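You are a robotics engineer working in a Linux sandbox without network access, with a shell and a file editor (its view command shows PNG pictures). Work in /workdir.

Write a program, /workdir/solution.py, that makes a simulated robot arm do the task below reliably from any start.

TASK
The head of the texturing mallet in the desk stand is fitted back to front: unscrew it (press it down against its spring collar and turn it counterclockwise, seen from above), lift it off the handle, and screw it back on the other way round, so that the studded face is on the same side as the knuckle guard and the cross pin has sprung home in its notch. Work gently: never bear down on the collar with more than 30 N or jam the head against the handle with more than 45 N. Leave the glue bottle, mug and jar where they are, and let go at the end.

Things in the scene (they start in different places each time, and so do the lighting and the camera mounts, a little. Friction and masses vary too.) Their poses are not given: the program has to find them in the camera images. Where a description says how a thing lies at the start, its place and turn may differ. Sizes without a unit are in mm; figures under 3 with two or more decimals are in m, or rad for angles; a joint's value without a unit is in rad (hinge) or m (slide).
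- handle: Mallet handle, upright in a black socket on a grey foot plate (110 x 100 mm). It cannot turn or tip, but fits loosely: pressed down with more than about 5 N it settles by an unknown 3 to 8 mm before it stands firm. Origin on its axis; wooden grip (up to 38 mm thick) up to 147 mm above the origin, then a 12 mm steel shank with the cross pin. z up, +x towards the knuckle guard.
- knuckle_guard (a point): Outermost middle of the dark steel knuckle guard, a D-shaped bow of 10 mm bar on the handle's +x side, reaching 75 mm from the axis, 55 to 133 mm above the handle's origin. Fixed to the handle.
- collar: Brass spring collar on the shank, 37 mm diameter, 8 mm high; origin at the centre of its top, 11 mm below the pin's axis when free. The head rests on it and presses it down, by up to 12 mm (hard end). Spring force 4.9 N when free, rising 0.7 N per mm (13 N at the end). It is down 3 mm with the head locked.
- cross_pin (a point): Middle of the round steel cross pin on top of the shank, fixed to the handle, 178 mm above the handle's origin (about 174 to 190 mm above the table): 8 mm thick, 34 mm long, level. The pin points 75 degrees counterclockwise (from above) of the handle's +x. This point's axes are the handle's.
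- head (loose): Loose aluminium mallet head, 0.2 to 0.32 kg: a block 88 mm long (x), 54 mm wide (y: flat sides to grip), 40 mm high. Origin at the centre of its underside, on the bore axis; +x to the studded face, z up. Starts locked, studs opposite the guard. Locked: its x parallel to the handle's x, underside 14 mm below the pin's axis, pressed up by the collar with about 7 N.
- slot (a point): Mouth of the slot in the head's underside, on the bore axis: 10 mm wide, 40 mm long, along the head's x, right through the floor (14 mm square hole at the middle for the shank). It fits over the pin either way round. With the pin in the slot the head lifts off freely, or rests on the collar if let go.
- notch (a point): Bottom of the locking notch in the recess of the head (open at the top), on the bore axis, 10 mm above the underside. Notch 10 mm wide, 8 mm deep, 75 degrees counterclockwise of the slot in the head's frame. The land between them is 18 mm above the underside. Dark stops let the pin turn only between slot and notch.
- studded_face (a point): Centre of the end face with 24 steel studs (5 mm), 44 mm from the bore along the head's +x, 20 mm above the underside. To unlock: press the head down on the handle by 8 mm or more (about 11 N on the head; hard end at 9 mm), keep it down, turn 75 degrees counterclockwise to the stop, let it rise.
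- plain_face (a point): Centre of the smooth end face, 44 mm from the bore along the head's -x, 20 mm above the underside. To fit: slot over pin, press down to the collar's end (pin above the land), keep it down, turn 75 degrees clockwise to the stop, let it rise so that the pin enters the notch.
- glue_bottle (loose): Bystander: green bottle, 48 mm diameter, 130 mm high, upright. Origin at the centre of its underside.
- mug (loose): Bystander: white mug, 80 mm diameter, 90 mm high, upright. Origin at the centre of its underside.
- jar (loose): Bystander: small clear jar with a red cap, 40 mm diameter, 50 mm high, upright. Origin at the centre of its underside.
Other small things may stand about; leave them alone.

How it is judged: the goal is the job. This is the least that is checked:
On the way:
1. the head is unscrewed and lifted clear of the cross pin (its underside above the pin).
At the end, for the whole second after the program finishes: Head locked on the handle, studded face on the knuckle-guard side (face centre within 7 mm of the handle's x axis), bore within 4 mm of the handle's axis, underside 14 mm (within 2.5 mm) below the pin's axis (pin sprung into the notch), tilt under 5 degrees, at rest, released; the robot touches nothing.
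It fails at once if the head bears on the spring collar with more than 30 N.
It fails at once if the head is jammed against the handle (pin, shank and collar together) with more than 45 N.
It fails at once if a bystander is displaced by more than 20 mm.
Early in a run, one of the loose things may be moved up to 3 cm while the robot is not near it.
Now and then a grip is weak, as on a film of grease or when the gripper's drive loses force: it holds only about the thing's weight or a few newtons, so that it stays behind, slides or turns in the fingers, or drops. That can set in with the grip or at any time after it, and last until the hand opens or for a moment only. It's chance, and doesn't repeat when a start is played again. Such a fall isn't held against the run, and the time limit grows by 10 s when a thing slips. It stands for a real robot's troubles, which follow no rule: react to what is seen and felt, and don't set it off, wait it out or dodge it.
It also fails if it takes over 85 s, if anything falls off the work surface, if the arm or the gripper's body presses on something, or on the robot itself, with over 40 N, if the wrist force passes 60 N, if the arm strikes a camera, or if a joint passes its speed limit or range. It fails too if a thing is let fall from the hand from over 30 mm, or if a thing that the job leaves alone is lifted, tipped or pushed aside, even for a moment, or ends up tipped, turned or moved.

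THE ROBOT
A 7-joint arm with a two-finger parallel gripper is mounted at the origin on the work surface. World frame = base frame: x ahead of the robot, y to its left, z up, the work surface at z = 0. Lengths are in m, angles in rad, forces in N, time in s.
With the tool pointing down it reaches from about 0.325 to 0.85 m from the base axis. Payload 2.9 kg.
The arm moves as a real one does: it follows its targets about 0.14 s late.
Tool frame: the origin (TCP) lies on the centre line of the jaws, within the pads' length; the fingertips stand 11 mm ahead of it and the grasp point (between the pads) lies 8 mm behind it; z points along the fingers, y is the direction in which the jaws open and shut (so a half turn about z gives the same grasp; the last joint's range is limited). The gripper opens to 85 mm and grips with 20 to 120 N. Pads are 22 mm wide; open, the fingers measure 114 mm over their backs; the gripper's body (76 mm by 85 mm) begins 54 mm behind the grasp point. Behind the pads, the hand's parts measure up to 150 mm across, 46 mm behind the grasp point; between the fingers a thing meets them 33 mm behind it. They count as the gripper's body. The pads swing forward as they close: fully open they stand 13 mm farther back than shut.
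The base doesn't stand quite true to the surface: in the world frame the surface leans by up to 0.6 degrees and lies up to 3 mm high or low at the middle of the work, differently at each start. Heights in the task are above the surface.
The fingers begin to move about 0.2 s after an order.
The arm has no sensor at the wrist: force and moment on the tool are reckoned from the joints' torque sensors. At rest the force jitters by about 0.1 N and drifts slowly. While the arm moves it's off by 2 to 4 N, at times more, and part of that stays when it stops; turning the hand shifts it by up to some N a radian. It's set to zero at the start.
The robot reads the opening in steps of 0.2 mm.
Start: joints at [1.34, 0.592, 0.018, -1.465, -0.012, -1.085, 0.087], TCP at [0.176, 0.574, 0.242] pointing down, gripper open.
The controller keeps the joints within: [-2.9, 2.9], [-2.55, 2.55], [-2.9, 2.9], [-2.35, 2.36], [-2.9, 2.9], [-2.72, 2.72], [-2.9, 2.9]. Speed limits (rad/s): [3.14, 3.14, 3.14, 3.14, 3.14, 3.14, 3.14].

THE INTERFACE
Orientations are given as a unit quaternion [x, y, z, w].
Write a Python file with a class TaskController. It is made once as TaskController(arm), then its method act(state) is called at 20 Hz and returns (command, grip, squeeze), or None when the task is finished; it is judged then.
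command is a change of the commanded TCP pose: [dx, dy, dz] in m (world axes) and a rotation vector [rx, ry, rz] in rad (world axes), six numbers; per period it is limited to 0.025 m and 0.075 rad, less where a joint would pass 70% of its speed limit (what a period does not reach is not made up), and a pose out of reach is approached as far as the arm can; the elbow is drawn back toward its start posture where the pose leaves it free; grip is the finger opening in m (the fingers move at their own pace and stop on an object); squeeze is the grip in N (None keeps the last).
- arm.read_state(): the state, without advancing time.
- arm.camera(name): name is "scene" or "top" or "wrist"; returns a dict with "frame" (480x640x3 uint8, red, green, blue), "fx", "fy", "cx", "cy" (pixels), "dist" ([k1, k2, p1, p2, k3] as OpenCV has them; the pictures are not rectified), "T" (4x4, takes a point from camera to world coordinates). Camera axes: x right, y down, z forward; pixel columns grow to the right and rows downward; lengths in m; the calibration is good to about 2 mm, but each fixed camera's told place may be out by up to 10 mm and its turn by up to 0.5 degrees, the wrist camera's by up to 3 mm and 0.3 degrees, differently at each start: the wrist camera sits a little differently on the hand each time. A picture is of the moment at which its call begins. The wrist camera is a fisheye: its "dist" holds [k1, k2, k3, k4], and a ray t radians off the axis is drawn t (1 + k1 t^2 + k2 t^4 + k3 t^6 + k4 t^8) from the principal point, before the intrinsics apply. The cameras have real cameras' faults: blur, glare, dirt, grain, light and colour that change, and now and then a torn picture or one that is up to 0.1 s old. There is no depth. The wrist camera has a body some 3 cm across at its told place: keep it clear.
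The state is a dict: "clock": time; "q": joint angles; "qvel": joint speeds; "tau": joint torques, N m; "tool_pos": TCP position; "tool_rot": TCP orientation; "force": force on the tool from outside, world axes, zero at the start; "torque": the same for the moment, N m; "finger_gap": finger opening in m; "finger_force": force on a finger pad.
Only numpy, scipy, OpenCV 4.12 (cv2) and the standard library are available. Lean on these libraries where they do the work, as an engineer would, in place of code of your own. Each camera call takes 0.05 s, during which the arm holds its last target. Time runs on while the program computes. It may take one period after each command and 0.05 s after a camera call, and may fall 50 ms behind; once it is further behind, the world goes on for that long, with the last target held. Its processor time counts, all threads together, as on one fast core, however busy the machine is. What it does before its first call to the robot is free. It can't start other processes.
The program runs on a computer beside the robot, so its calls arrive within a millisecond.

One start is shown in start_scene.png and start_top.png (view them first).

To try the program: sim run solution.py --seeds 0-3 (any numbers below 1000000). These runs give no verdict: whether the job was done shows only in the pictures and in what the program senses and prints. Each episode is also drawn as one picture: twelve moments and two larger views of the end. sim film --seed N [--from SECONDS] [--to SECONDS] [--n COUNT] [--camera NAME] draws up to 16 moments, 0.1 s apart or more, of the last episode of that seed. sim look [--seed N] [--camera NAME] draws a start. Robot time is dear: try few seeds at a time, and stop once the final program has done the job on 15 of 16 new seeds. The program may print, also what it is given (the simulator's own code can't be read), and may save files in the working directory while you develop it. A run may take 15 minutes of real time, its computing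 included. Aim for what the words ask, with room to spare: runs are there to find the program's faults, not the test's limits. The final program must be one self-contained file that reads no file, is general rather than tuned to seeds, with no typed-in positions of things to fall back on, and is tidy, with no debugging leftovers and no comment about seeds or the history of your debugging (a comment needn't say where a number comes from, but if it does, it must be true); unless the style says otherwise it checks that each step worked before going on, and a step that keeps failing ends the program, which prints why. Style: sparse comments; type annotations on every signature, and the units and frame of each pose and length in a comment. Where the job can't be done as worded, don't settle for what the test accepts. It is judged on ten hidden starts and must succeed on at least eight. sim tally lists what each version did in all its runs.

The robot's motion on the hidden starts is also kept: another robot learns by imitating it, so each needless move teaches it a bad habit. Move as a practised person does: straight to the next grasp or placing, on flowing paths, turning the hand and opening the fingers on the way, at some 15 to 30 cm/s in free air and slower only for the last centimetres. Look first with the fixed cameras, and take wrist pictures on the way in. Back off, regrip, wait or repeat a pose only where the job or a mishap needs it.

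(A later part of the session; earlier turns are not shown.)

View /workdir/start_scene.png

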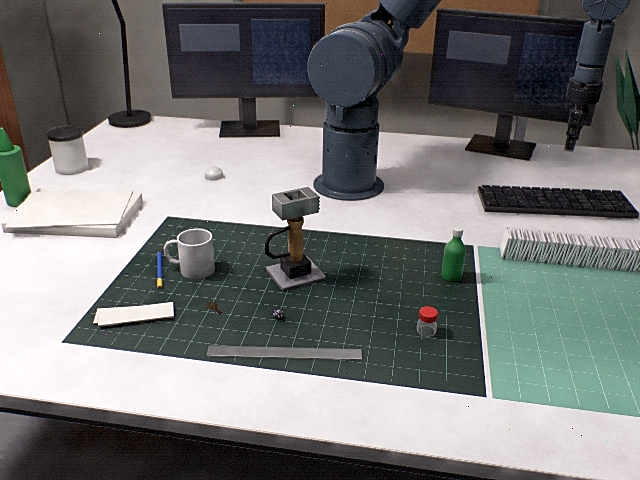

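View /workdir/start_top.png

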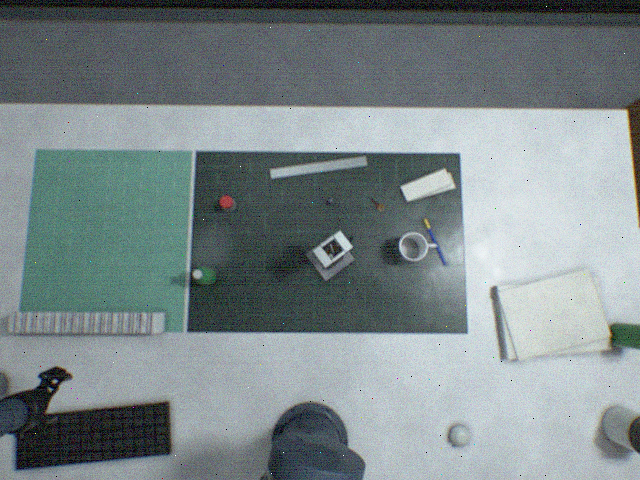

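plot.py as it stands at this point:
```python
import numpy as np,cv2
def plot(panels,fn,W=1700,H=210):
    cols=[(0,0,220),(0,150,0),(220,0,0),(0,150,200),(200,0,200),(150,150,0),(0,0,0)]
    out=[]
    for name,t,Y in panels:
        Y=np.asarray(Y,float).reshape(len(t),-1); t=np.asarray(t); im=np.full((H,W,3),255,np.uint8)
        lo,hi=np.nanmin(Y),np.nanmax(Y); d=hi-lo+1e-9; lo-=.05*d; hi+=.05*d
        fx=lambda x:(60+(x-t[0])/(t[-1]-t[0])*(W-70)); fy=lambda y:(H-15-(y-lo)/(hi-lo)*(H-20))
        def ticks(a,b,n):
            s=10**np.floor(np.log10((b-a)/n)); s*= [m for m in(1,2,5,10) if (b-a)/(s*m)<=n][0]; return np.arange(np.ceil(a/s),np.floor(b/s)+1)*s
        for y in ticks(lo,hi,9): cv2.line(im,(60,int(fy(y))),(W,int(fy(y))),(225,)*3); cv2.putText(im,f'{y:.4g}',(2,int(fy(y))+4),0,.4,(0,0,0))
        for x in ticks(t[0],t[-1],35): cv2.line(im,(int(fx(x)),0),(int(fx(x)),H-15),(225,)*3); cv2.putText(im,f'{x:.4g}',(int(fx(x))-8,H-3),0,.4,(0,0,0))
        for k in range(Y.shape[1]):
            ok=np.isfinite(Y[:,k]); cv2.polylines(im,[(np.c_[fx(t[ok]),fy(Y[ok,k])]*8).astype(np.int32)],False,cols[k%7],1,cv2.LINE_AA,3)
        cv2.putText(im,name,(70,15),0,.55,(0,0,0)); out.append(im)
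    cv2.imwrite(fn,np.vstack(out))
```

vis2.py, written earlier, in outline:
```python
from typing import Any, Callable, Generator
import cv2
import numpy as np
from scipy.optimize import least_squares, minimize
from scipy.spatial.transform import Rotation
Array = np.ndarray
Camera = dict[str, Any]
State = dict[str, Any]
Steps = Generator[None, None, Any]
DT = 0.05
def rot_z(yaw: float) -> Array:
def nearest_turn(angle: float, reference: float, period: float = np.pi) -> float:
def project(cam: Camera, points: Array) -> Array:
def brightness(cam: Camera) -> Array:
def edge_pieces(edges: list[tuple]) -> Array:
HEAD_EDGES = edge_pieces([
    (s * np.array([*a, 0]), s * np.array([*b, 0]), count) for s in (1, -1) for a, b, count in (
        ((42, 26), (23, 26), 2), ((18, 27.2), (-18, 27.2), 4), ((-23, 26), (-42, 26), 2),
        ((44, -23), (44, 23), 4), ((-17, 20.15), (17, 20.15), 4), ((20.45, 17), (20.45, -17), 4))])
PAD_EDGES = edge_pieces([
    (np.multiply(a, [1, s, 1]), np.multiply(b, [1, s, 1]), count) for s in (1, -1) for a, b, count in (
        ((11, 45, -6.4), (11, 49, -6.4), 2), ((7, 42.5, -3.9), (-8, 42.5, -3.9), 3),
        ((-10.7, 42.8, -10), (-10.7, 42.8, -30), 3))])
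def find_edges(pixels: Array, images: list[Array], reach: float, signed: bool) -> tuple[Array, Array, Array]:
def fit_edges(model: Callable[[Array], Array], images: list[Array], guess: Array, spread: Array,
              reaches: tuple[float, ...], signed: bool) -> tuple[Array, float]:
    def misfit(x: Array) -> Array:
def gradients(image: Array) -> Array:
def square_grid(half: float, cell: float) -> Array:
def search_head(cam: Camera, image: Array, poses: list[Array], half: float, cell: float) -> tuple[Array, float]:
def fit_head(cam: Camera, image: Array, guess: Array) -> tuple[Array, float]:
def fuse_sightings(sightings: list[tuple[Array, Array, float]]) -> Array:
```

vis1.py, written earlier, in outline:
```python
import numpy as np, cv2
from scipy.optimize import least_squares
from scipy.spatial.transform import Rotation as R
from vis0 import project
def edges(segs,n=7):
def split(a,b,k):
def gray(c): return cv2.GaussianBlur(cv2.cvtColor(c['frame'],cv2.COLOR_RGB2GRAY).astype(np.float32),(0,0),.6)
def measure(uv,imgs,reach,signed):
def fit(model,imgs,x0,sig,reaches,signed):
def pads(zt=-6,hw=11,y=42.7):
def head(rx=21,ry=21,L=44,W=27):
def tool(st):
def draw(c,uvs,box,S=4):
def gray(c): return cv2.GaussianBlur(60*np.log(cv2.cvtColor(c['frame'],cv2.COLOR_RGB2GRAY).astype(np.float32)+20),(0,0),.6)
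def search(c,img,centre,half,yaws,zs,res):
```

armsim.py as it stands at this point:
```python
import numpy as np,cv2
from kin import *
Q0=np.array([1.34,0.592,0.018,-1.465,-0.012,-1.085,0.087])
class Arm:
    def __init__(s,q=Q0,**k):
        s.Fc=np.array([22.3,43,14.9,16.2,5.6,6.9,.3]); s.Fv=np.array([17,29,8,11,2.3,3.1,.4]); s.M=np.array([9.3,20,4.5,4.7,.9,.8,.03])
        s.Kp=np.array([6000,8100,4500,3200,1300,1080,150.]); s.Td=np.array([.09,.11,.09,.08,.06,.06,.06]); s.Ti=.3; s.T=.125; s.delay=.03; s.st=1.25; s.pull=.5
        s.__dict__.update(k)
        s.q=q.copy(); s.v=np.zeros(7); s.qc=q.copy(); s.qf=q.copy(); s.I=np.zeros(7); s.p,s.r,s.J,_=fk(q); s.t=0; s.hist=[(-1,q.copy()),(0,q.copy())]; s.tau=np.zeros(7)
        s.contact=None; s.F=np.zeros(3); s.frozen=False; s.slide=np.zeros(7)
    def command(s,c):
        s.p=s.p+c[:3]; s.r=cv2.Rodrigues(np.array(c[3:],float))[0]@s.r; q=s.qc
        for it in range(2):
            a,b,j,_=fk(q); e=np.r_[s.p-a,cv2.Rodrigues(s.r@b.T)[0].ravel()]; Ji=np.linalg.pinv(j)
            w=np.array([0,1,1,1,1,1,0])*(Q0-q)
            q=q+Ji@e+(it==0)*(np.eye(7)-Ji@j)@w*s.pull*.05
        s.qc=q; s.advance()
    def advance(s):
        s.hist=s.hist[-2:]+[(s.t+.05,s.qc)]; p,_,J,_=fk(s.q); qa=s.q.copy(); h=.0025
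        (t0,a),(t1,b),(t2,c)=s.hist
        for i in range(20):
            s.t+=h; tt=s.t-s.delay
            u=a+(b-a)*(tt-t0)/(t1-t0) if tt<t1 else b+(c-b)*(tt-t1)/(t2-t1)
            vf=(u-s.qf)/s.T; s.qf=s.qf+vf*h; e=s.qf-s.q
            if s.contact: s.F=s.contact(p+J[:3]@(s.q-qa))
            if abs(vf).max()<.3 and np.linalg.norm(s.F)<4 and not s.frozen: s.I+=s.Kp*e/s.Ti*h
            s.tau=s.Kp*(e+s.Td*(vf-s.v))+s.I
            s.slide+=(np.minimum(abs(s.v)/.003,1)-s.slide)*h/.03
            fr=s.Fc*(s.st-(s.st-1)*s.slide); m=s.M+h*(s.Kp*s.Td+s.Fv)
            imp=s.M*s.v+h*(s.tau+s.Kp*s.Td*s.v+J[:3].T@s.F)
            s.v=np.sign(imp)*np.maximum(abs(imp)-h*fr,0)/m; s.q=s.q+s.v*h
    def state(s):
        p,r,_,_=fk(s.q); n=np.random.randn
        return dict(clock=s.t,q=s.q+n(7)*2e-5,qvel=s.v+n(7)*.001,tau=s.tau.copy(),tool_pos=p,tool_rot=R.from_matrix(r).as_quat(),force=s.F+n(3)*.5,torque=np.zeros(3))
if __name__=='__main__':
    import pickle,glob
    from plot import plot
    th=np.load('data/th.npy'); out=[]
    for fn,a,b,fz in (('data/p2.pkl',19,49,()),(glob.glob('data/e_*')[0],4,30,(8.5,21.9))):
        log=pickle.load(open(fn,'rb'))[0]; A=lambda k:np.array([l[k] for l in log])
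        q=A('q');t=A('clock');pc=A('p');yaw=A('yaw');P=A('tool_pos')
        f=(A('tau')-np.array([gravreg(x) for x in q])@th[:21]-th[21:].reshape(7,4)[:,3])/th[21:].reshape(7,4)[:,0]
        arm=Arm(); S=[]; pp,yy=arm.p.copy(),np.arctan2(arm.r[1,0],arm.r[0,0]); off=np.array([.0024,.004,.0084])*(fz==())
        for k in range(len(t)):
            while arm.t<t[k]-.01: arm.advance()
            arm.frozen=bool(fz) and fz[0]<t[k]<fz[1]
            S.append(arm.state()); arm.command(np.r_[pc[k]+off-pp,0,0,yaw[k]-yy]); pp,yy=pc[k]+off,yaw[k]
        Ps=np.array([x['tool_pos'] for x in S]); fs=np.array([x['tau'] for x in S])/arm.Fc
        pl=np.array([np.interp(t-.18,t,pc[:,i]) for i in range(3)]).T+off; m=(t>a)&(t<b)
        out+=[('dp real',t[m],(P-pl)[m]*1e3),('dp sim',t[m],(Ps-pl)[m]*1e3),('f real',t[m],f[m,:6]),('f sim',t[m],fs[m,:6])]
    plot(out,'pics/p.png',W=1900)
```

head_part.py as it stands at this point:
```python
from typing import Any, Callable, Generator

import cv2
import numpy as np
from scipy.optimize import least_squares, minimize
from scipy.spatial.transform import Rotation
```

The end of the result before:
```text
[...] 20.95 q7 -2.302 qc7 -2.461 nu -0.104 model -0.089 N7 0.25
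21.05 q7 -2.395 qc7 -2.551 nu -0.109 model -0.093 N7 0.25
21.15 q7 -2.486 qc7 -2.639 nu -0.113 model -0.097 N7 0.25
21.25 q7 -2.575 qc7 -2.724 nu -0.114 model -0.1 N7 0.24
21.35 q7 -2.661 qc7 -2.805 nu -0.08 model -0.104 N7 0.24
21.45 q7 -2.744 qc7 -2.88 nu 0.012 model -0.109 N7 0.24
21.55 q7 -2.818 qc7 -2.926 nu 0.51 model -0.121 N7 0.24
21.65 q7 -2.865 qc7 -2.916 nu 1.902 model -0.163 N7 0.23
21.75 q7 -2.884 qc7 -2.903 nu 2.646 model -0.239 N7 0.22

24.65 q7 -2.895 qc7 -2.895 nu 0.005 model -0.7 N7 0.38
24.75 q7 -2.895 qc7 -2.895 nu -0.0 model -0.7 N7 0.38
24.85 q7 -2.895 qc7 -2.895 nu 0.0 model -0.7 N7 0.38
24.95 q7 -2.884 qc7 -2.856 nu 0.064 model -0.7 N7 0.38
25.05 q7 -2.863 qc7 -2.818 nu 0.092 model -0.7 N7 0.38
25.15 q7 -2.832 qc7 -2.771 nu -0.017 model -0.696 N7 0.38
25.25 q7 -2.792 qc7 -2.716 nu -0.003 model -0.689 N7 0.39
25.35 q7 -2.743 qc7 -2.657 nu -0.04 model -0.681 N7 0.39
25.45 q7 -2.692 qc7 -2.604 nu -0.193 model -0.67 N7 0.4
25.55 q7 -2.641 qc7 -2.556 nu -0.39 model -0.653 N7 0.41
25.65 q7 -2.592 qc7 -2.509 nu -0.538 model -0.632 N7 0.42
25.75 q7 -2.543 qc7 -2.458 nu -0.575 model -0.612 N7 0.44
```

```bash
cd /workdir; python3 - <<'E'
s=open('armsim.py').read()
s=s.replace("w=np.array([0,1,1,1,1,1,0])*(Q0-q)","w=np.array([0,1,1,1,1,1,0])*(Q0-q)*np.clip((2.75-abs(q[6]))/.15,0,1)")
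s=s.replace("        s.qc=q; s.advance()","""            if abs(q[6])>2.9:
                N=np.linalg.svd(j)[2][-1]; q=q+N*(np.sign(q[6])*2.9-q[6])/N[6]
        s.qc=q; s.advance()""").replace("s.Ti=.3;","s.Ti=.23;")
open('armsim.py','w').write(s)
E
cat > tracker_part.py <<'E'


START_JOINTS = np.array([1.34, 0.592, 0.018, -1.465, -0.012, -1.085, 0.087])
JOINT_AXES = np.array([[0, 0, 1], [0, 1, 0], [0, 0, 1], [0, -1, 0], [0, 0, 1], [0, -1, 0], [0, 0, 1]], float)
LINKS = np.array([[0, 0.1266, 0.3712], [0, 0, 0], [0, -0.0993, 0.4755], [0, 0, 0],
                  [0, -0.074, 0.3736], [0, 0, 0], [0, 0, 0.3481]])
SERVO_GAIN = np.array([6000, 8100, 4500, 3200, 1300, 1080, 150.0])
SLACK = np.array([22.3, 43, 14.9, 16.2, 5.6, 6.9, 0.3]) / SERVO_GAIN
ROLL_LIMIT = 2.9
PRM=dict(eps=.003,alpha=.4,lag=.18,tl=.5,top=1.0,pv=1.0,lead=0.)

def kinematics(q: Array) -> tuple[Array, Array, Array]:
    position, rotation, origins, axes = np.zeros(3), np.eye(3), [], []
    for angle, axis, link in zip(q, JOINT_AXES, LINKS):
        origins.append(position)
        axes.append(rotation @ axis)
        rotation = rotation @ cv2.Rodrigues(axis * angle)[0]
        position = position + rotation @ link
    jacobian = np.c_[np.cross(axes, position - np.array(origins)), axes].T
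    return position, rotation * [-1, -1, 1], jacobian


def pointing_down(yaw: float) -> Array:
    return rot_z(yaw) * [1, -1, -1]


class Tracker:
    def __init__(self) -> None:
        self.sent: list[tuple[float, Array]] = []
        self.load = np.zeros(7)
        self.last = None
        self.goal = None

    def command(self, state: State, goal: Array, exact: bool) -> Array:
        P=PRM
        q, speed, now = state["q"], state["qvel"], state["clock"]
        if self.last is None: self.last, self.goal = state, goal
        self.load = np.clip(self.load + (state["tau"] - self.last["tau"]) / SERVO_GAIN, -1.3*SLACK, 1.3*SLACK)
        moved=(q-self.last["q"])/DT
        sliding = np.clip(np.minimum(abs(moved),abs(speed)) / 0.006 - 0.3, 0, 1)*(moved*speed>0)
        self.load += sliding * (SLACK * np.sign(speed) - self.load)
        self.sent = self.sent[-10:]
        unfelt = sum(step * np.interp(now - when, [0, .05, .1, .15,.3], [1, .78, .33, .18,0]) for when, step in self.sent)
        target = q + self.load + unfelt + P['pv']*0.09 * speed
        rest = np.clip(q + P['lead']*speed, target - SLACK, target + SLACK)
        position, rotation, jacobian = kinematics(rest)
        null = np.linalg.svd(jacobian)[2][-1]
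        null *= np.sign(null[2])
        error = np.r_[self.goal[:3] - position, cv2.Rodrigues(pointing_down(self.goal[3]) @ rotation.T)[0].ravel()]
        advance = np.r_[goal[:3] - self.goal[:3], 0, 0, goal[3] - self.goal[3]]
        inv=np.linalg.pinv(jacobian)
        wanted = inv @ (advance + P['alpha'] * error)
        drift = 0.5 * DT * null[1:6] @ (START_JOINTS - rest)[1:6] * np.clip((2.75 - abs(rest[6])) / 0.15, 0, 1)

        def joint_step(swing: float) -> Array:
            move = wanted + swing * null
            return move + exact * (P['top']*SLACK * np.sign(move) - (target - rest)) * np.minimum(abs(move) / P['eps'], P['tl'])

        step = joint_step(brentq(lambda swing: null @ joint_step(swing) - drift, -0.2, 0.2,xtol=1e-6))
        command = jacobian @ step
        command *= min(1, 0.024 / (np.linalg.norm(command[:3])+1e-9), 0.074 / (np.linalg.norm(command[3:])+1e-9))
        step = inv @ command + drift * null
        over = np.clip(rest[6] + step[6], -ROLL_LIMIT, ROLL_LIMIT) - rest[6] - step[6]
        self.sent.append((now, step + null * over / null[6]))
        self.last, self.goal = state, goal
        return command
E
sed -i 's/import least_squares, minimize/import brentq, least_squares, minimize/' head_part.py; cat head_part.py vision_part.py tracker_part.py > trk.py
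cat > t1.py <<'E'
import trk,numpy as np,sys
from armsim import *
from plot import plot
def sm(u): u=np.clip(u,0,1); return u*u*(3-2*u)
def scenario(seed):
    rg=np.random.RandomState(seed); x,y=rg.uniform(.45,.64),rg.uniform(-.07,.17); a=np.arctan2(y,x)+np.radians(rg.uniform(-110,-75))
    segs=[(3.5,[x,y,.26,a],0,0),(1,[x,y,.185,a],0,1),(.7,None,0,1),(1,[x,y,.175,a],1,1),(1.2,[x,y,.170,a],1,1),(rg.uniform(.1,3),None,1,1),(2,[x,y,.17,a+1.31],1,1),(.6,[x,y,.182,a+1.31],1,1),(.8,[x,y,.203,a+1.31],0,1),(3,[x,y,.203,a+4.45],0,1),(.5,None,0,1),(1.2,[x,y,.182,a+4.45],0,1),(1.8,[x,y,.17,a+4.45],1,1),(2,[x,y,.17,a+3.14],1,1),(1,[x,y,.179,a+3.14],1,1)]
    g=np.array([.17602,.57343,.24219,1.2735]); G=[]
    for T,e,fz,ex in segs:
        e=g if e is None else np.array(e); n=int(T*20); G+=[(g+(e-g)*sm((i+1)/n),fz,ex) for i in range(n)]; g=e
    return G,rg
def run(seed,raw=False):
    np.random.seed(seed); G,rg=scenario(seed); arm=Arm(); u=lambda n=None:rg.uniform(.85,1.15,n); arm.Kp*=u(7); arm.Fc*=u(7)**.5; arm.Td*=u(7); arm.pull*=u()**.5
    tr=trk.Tracker(); L=[]; gp=G[0][0]
    for g,fz,ex in G:
        st=arm.state(); arm.frozen=fz; c=tr.command(st,g,ex)
        if raw: c=np.r_[(g-gp)[:3],0,0,(g-gp)[3]]; gp=g
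        arm.command(c); L.append(np.r_[st['clock'],st['tool_pos'],g,fz,st['tau']/arm.Fc,c])
    L=np.array(L); t=L[:,0]; e=(L[:,1:4]-np.array([np.interp(t-.18,t,L[:,4+i]) for i in range(3)]).T)*1e3
    return L,e
def score(a):
    prm,seeds=a; trk.PRM.update(prm); o=[]
    for s in seeds:
        L,e=run(s,prm.get('raw',0)); m=L[:,8]>0; fr=(L[:,0]>4.5)&~m; xy=np.linalg.norm(e[:,:2],axis=1)
        o.append([abs(e[m,2]).max(),e[m,2].std(),xy[m].max(),xy[m].mean(),abs(e[fr,2]).max(),xy[fr].max(),xy[fr].mean(),abs(np.diff(L[90:,16:19],axis=0)).mean()*1e3])
    return np.mean(o,0)
if __name__=='__main__':
    from multiprocessing import Pool
    np.set_printoptions(precision=2,suppress=True,linewidth=200)
    base=dict(trk.PRM,raw=0); V=[{'raw':1},{}]+[{k:v} for k,vs in dict(eps=(.001,.002,.005),alpha=(.15,.25,.6,.9),tl=(.25,.8,1),top=(.7,1.25),pv=(.7,1.3),lead=(.05,)).items() for v in vs]
    for v,r in zip(V,Pool(4).map(score,[(dict(base,**v),range(5)) for v in V])): print(r,v)
    L,e=run(0); m=L[:,0]>3; plot([('e',L[m,0],e[m]),('f',L[m,0],L[m,9:15]),('c',L[m,0],L[m,16:19]*1e3),('z',L[m,0],L[m][:,[3,6]]),('yaw',L[m,0],L[m,7])],'pics/p.png')
E
OMP_NUM_THREADS=1 OPENBLAS_NUM_THREADS=1 python3 t1.py
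```

View /workdir/pics/p.png

```text
[4.9  1.13 6.02 1.32 3.94 4.64 1.72 0.01] {'raw': 1}
[1.59 0.39 1.1  0.15 2.86 1.7  0.51 0.1 ] {}
[1.45 0.37 1.   0.15 3.08 1.69 0.5  0.14] {'eps': 0.001}
[1.51 0.38 1.02 0.15 2.96 1.68 0.5  0.11] {'eps': 0.002}
[1.69 0.41 1.22 0.16 2.75 1.8  0.51 0.08] {'eps': 0.005}
[2.73 0.61 1.45 0.24 3.14 1.81 0.72 0.06] {'alpha': 0.15}
[2.   0.47 1.24 0.18 2.76 1.87 0.61 0.07] {'alpha': 0.25}
[1.42 0.36 0.95 0.14 3.1  1.39 0.42 0.14] {'alpha': 0.6}
[1.33 0.33 0.88 0.14 3.19 1.35 0.37 0.23] {'alpha': 0.9}
[1.67 0.41 1.16 0.16 2.81 1.89 0.52 0.09] {'tl': 0.25}
[1.57 0.39 1.09 0.15 2.89 1.71 0.51 0.1 ] {'tl': 0.8}
[1.57 0.39 1.09 0.15 2.9  1.72 0.51 0.1 ] {'tl': 1}
[2.77 0.81 1.72 0.68 4.05 2.19 0.68 0.08] {'top': 0.7}
[1.22 0.33 1.12 0.34 2.34 2.03 0.81 0.12] {'top': 1.25}
[1.53 0.3  1.1  0.15 2.43 1.84 0.53 0.09] {'pv': 0.7}
[1.81 0.51 1.15 0.16 5.2  1.64 0.49 0.11] {'pv': 1.3}
[1.59 0.39 1.09 0.15 2.88 1.69 0.51 0.1 ] {'lead': 0.05}
```

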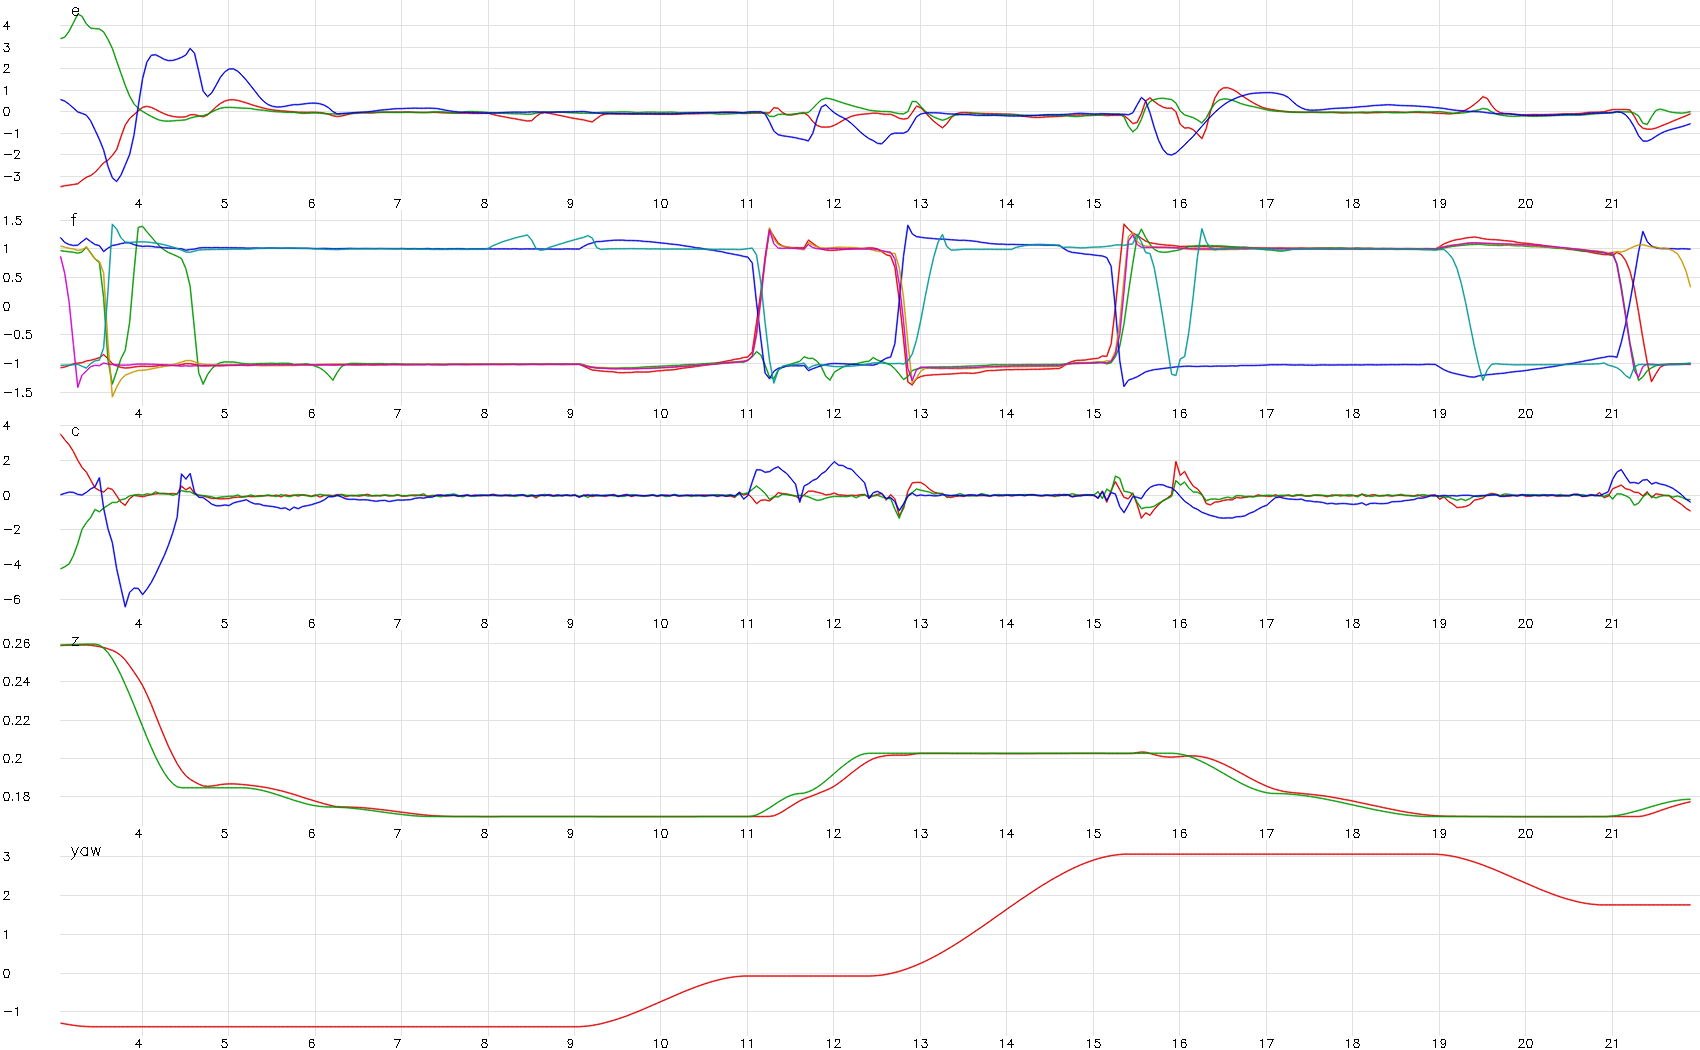

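```bash
cd /workdir; cat > a18.py <<'E'
import pickle,glob,time
from vis2 import *
from vis1 import tool,draw
from plot import plot
np.set_printoptions(precision=2,suppress=True,linewidth=220)
log,pics=pickle.load(open(glob.glob('data/e_*')[0],'rb'))
ims=[]
for p in [p for p in pics if p['tag']!='go']:
    c=dict(p); c['T']=np.linalg.inv(tool(c['st']))@c['T']; c['T'][:3,3]+=p['dx']; c['T']=np.diag([1,-1,-1,1])@c['T']; g=brightness(c); t0=time.time()
    x0,m=search_head(c,g,[np.array([0,0,z,0]) for z in np.arange(-.006,.046,.003)],.0015,.0015)
    model=lambda x: project(c, HEAD_EDGES @ rot_z(x[3]).T + x[:3])
    x,q=fit_edges(model,[g],np.r_[0,0,x0[2:]],np.array([.00005,.001,.01,.1]),(4,2.5,2),True); t1=time.time()-t0
    x2,q2=fit_head(c,g,x0)
    print(p['tag'],round(m,2),x0*1e3,x*1e3,round(q,2),x2*1e3,round(q2,2),round(t1,3)); ims.append(draw(c,[model(x)],(250,180,420,390),2))
ims=ims[::2][:15]; ims+=[ims[0]*0]*(15-len(ims))
cv2.imwrite('pics/w.png',np.vstack([np.hstack(ims[i:i+5]) for i in (0,5,10)])[...,::-1])
P=[]
for fn in glob.glob('data/p3_*')[:4]+glob.glob('data/e_*'):
    log=pickle.load(open(fn,'rb'))[0]; A=lambda k:np.array([l[k] for l in log]); M=Rotation.from_quat(A('tool_rot')).as_matrix(); u=M[:,0,0]+1j*M[:,1,0]; F=A('force'); f=F[:,0]+1j*F[:,1]; m=A('tag')=='go'
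    d=u-u[0]; b=(d[m].conj()@f[m])/(d[m].conj()@d[m]); r=f-b*d; az=np.exp(1j*np.arctan2(A('tool_pos')[:,1],A('tool_pos')[:,0]))
    X=np.c_[f.real,f.imag]; s=np.linalg.lstsq(X,A('torque')[:,2],rcond=None)[0]
    print(b,s); P+=[('res F',A('clock'),np.clip(np.c_[r.real,r.imag,F[:,2]],-15,15))]
P+=[('Tz',A('clock'),np.c_[A('torque')[:,2],A('torque')[:,2]-.047*f.imag,A('tau')[:,6]])]
plot(P,'pics/p.png')
E
python3 a18.py
```

View /workdir/pics/w.png

View /workdir/pics/p.png

```text
settle 0.55 [ 1.5  0.  24.   0. ] [  0.03  -0.43  22.72 -29.86] 0.56 [ 0.97 -0.32 23.91 -4.15] 0.59 0.035
close 0.58 [ 1.5  0.  24.   0. ] [ 0.01 -0.81 21.3  -7.62] 0.58 [ 0.1  -0.77 21.45 -7.46] 0.58 0.031
close 0.57 [ 1.5  0.  24.   0. ] [ 0.02 -0.63 21.56 -7.17] 0.54 [ 0.59 -0.28 22.97 -1.31] 0.61 0.03
press 0.57 [ 1.5  0.  24.   0. ] [ 0.   -0.4  22.51 -4.21] 0.57 [ 0.63 -0.33 22.96 -0.94] 0.6 0.031
turn 0.58 [ 1.5  0.  24.   0. ] [ -0.01  -0.39  22.6  -11.38] 0.69 [ 0.59 -0.4  23.12  2.49] 0.72 0.031
turn 0.54 [ 1.5  0.  24.   0. ] [ 0.   -0.23 22.8  -7.47] 0.61 [ 0.62 -0.22 23.33  4.63] 0.71 0.031
turn 0.56 [ 1.5  0.  24.   0. ] [ -0.    -0.13  22.7  -10.9 ] 0.71 [ -0.06  -0.13  22.66 -10.37] 0.71 0.03
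turn 0.58 [ 1.5  0.  24.   0. ] [ 0.02 -0.   22.21  0.58] 0.75 [ 0.56 -0.01 22.64 -2.19] 0.73 0.029
turn 0.55 [ 1.5  0.  24.   0. ] [ 0.41 -0.01 22.26  0.72] 0.65 [ 0.49  0.01 22.37  1.22] 0.65 0.03
lift 0.54 [ 0.  0. 21.  0.] [ 0.43  0.04 22.27  1.22] 0.66 [ 0.55  0.05 22.46  2.32] 0.66 0.031
lift 0.55 [ 0.  0. 21.  0.] [ 0.41 -0.05 22.19  1.19] 0.72 [ 0.49 -0.05 22.28  0.8 ] 0.69 0.03
lift 0.55 [ 0.  0. 21.  0.] [ 0.02 -0.01 22.08  1.76] 0.75 [ 0.47  0.03 22.44  1.64] 0.7 0.029
lift 0.54 [ 0.  0. 21.  0.] [ 0.02 -0.06 22.09  1.93] 0.7 [ 0.45  0.02 22.43  1.66] 0.67 0.03
lift 0.54 [ 0.  0. 21.  0.] [ 0.02 -0.06 22.19  2.78] 0.67 [ 0.47 -0.01 22.56  2.52] 0.66 0.029
lift 0.54 [ 0.  0. 21.  0.] [ 0.01 -0.07 22.17  1.02] 0.7 [ 0.5  -0.01 22.52  1.56] 0.7 0.029
flip 0.52 [ 1.5  0.  24.   0. ] [ 0.02  0.04 22.23  0.6 ] 0.66 [ 0.63  0.09 22.72  0.79] 0.64 0.029
flip 0.56 [ 1.5  0.  24.   0. ] [ 0.   -0.08 22.94 -0.76] 0.63 [ 0.03 -0.08 22.97 -0.65] 0.63 0.029
flip 0.6 [ 0.  -1.5 21.   0. ] [ 0.01 -0.32 22.13 -7.82] 0.63 [ 0.83 -0.29 22.48 -7.45] 0.61 0.031
flip 0.61 [ 0.  0. 21.  0.] [ 1.08 -0.19 22.32 -1.16] 0.7 [ 1.11 -0.18 22.35 -1.4 ] 0.7 0.029
flip 0.55 [ 0.  0. 21.  0.] [ 0.01 -0.14 22.26 10.41] 0.41 [  1.18   0.04  22.96 -11.  ] 0.53 0.031
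flip 0.54 [ 0.  0. 21.  0.] [  1.1    0.03  22.77 -10.18] 0.58 [ 1.16  0.06 22.89 -8.64] 0.58 0.031
insert 0.54 [ 0.  0. 21.  0.] [  0.02  -0.04  22.34 -12.04] 0.4 [ 1.06  0.01 22.81 -5.74] 0.5 0.031
lock 0.56 [ 0.  0. 21.  0.] [ 0.03 -0.86 20.45 -5.67] 0.46 [ 1.09 -0.   22.65 -7.68] 0.52 0.031
lock 0.62 [ 0.  0. 21.  0.] [ 0.85 -0.14 21.8  -3.06] 0.77 [ 0.94 -0.14 21.92 -2.94] 0.77 0.03
lock 0.62 [ 0.  0. 21.  0.] [ 1.3  -0.26 22.26 -3.88] 0.82 [ 1.38 -0.25 22.34 -3.79] 0.79 0.031
lock 0.59 [ 0.  -1.5 21.   0. ] [ 0.77 -0.26 22.17 -8.9 ] 0.68 [ 0.81 -0.26 22.23 -8.85] 0.68 0.03
lock 0.6 [ 0.  -1.5 21.   0. ] [ 0.02 -0.65 21.21 -0.85] 0.56 [  0.55  -0.32  22.51 -10.2 ] 0.57 0.03
rise 0.6 [ 0.  -1.5 21.   0. ] [  0.55  -0.25  21.95 -11.56] 0.49 [  0.69  -0.27  22.28 -13.15] 0.54 0.03
open 0.63 [-1.5 -1.5 21.   0. ] [ -0.02  -0.84  23.   -23.16] 0.67 [ -0.32  -0.93  22.64 -22.15] 0.68 0.03
open 0.06 [ 0.   1.5 45.   0. ] [ -0.02  -1.05  45.87 105.52] 0.2 [  0.33   1.37  45.54 -46.75] 0.11 0.031
(-0.33382749799086403+1.8167640977468182j) [-0.08  0.03]
(-0.7222961599560771+3.5764715223672514j) [-0.14 -0.02]
(-0.12111100323175128-3.19042858326615j) [-0.08 -0.06]
(-5.895519210727227+2.210734301121495j) [ 0.09 -0.03]
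(7.024606838256208+0.5449093629254573j) [-0.01  0.05]
```

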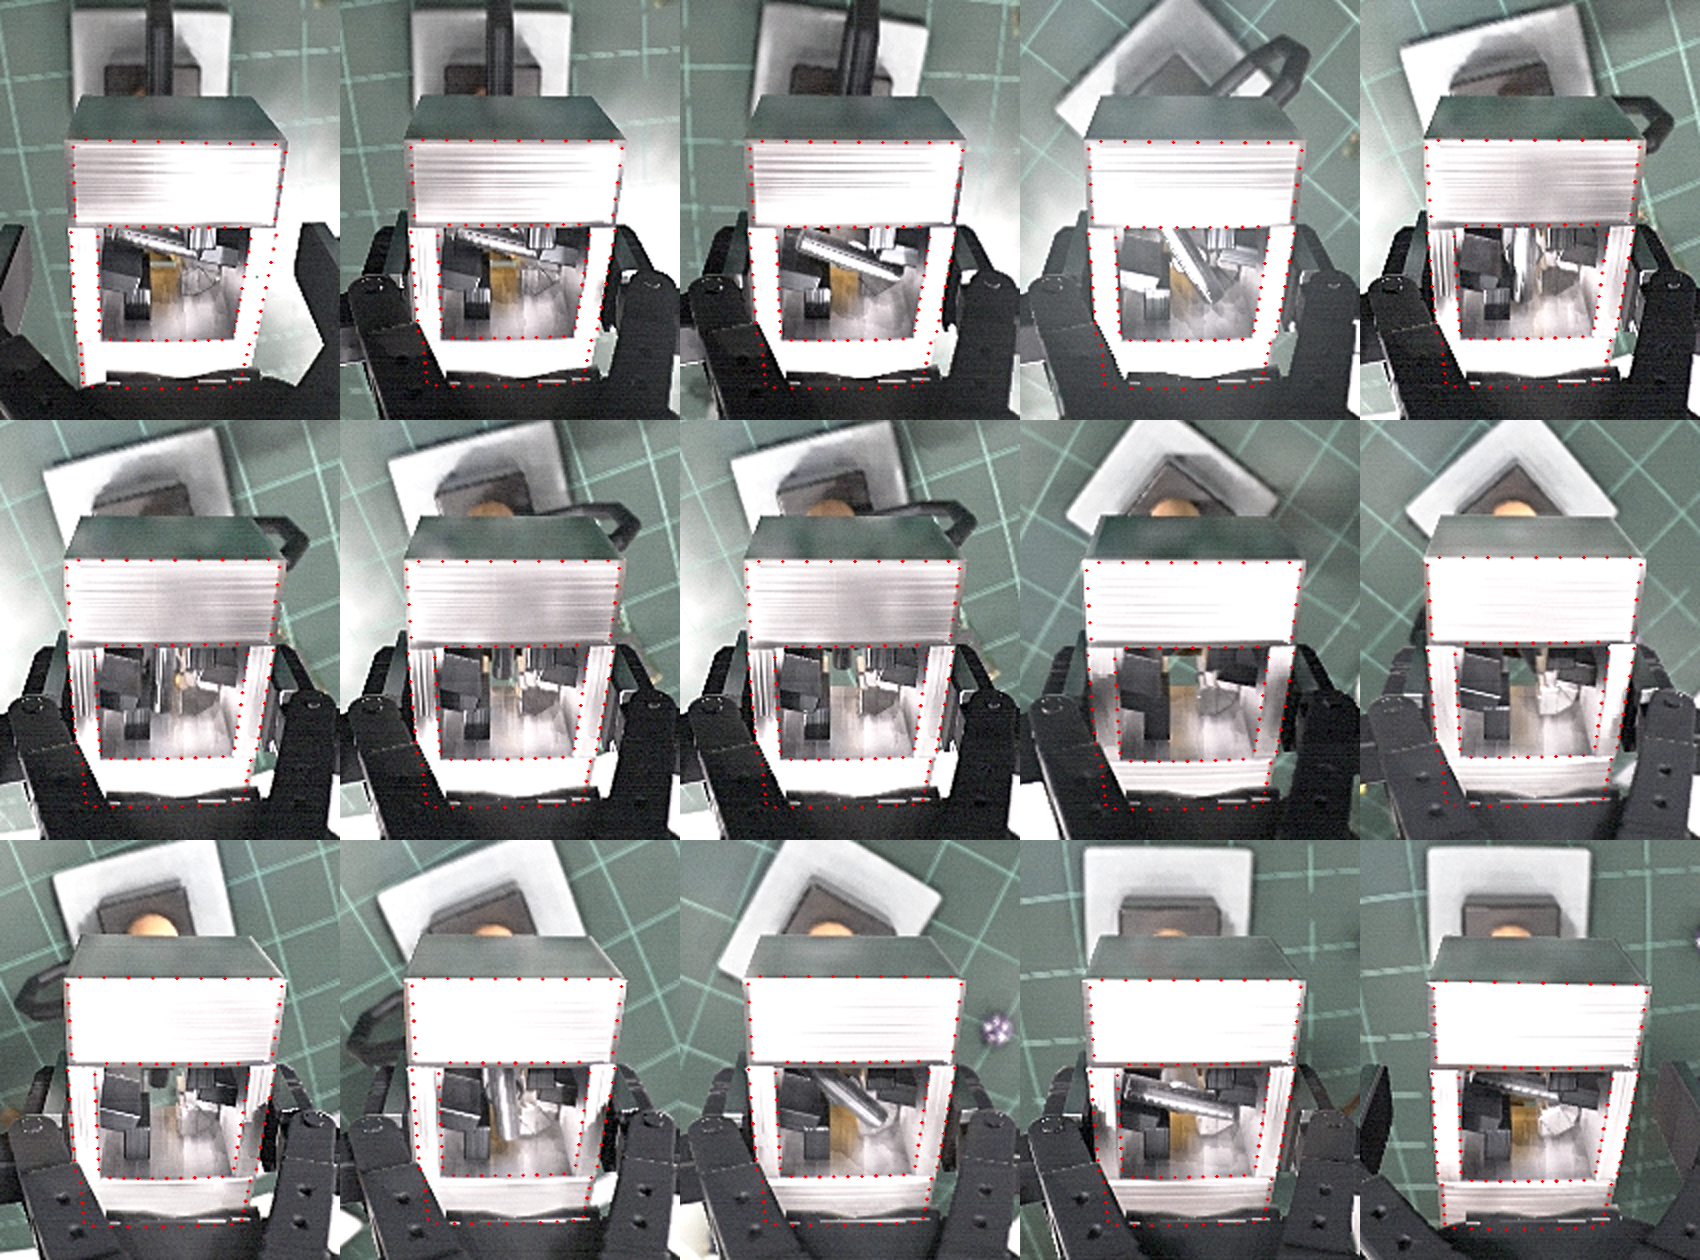

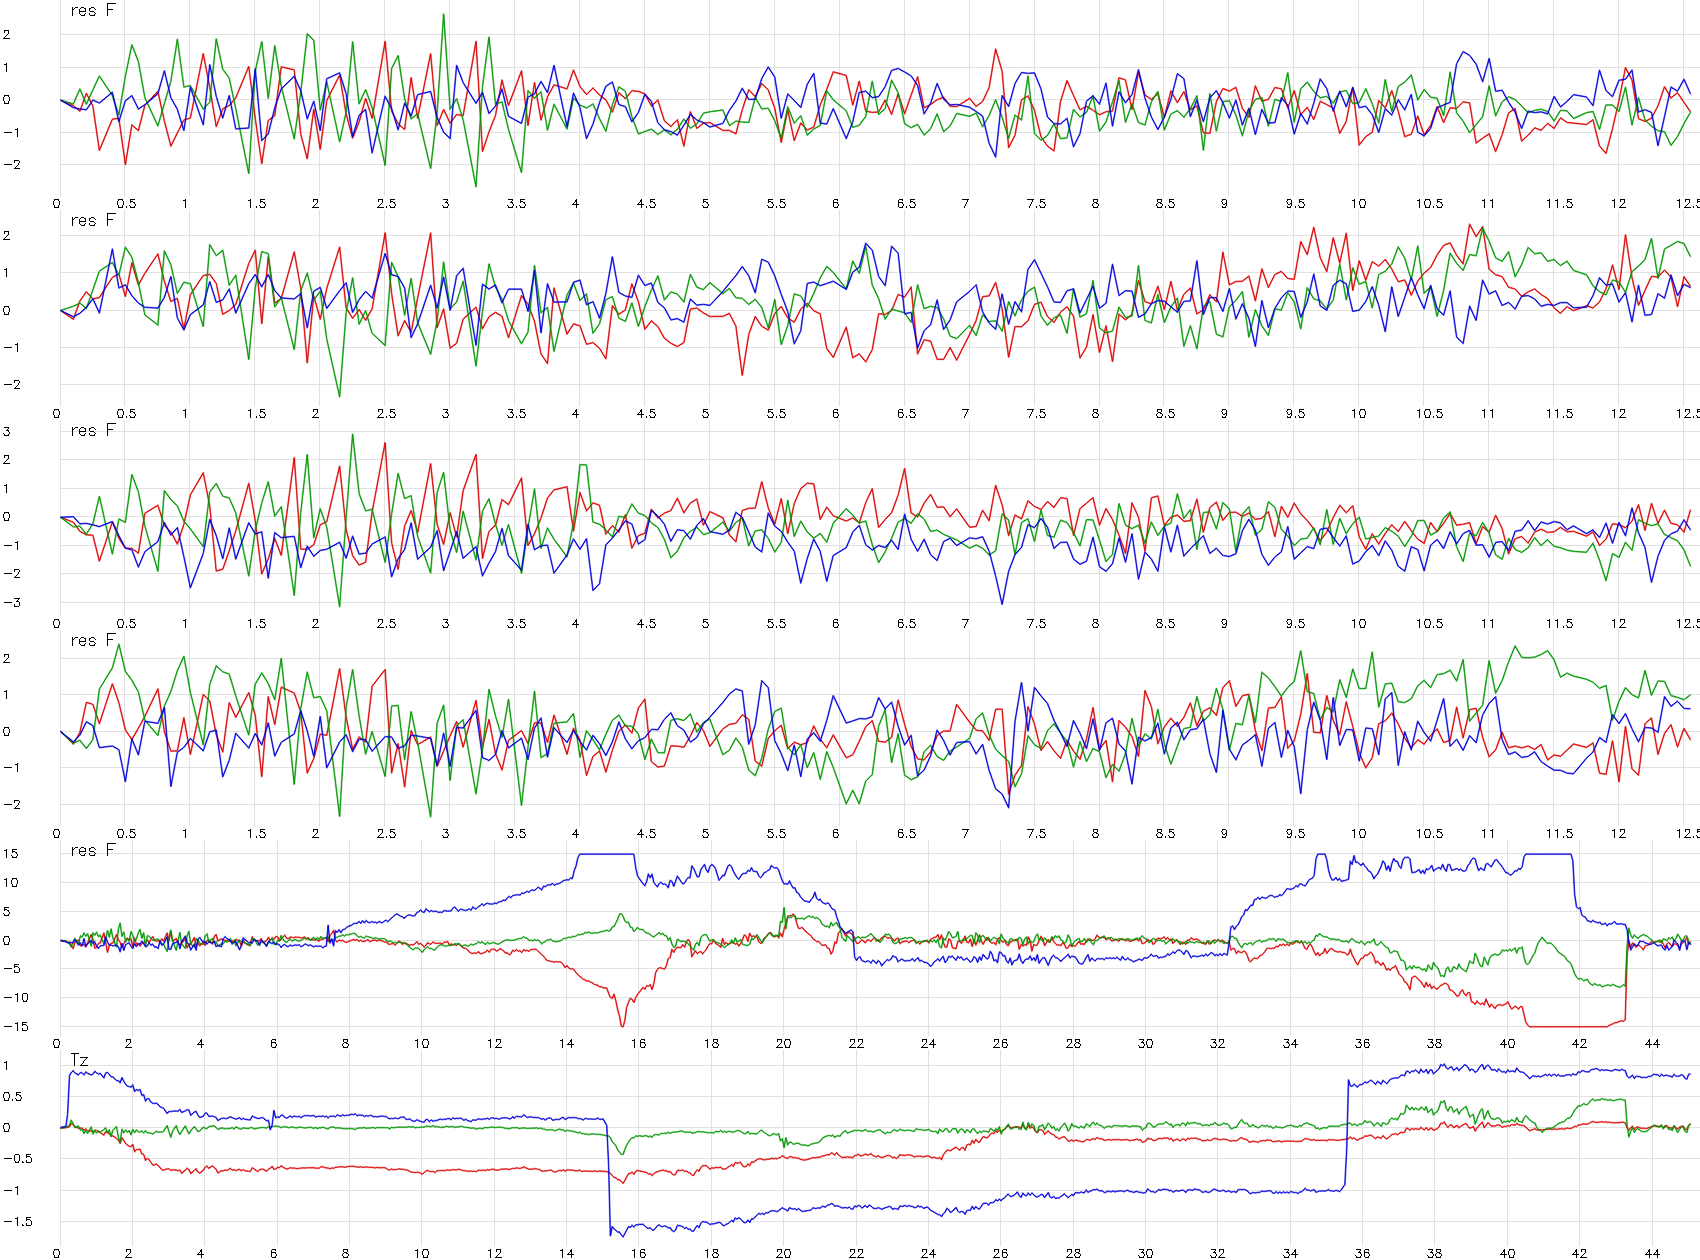

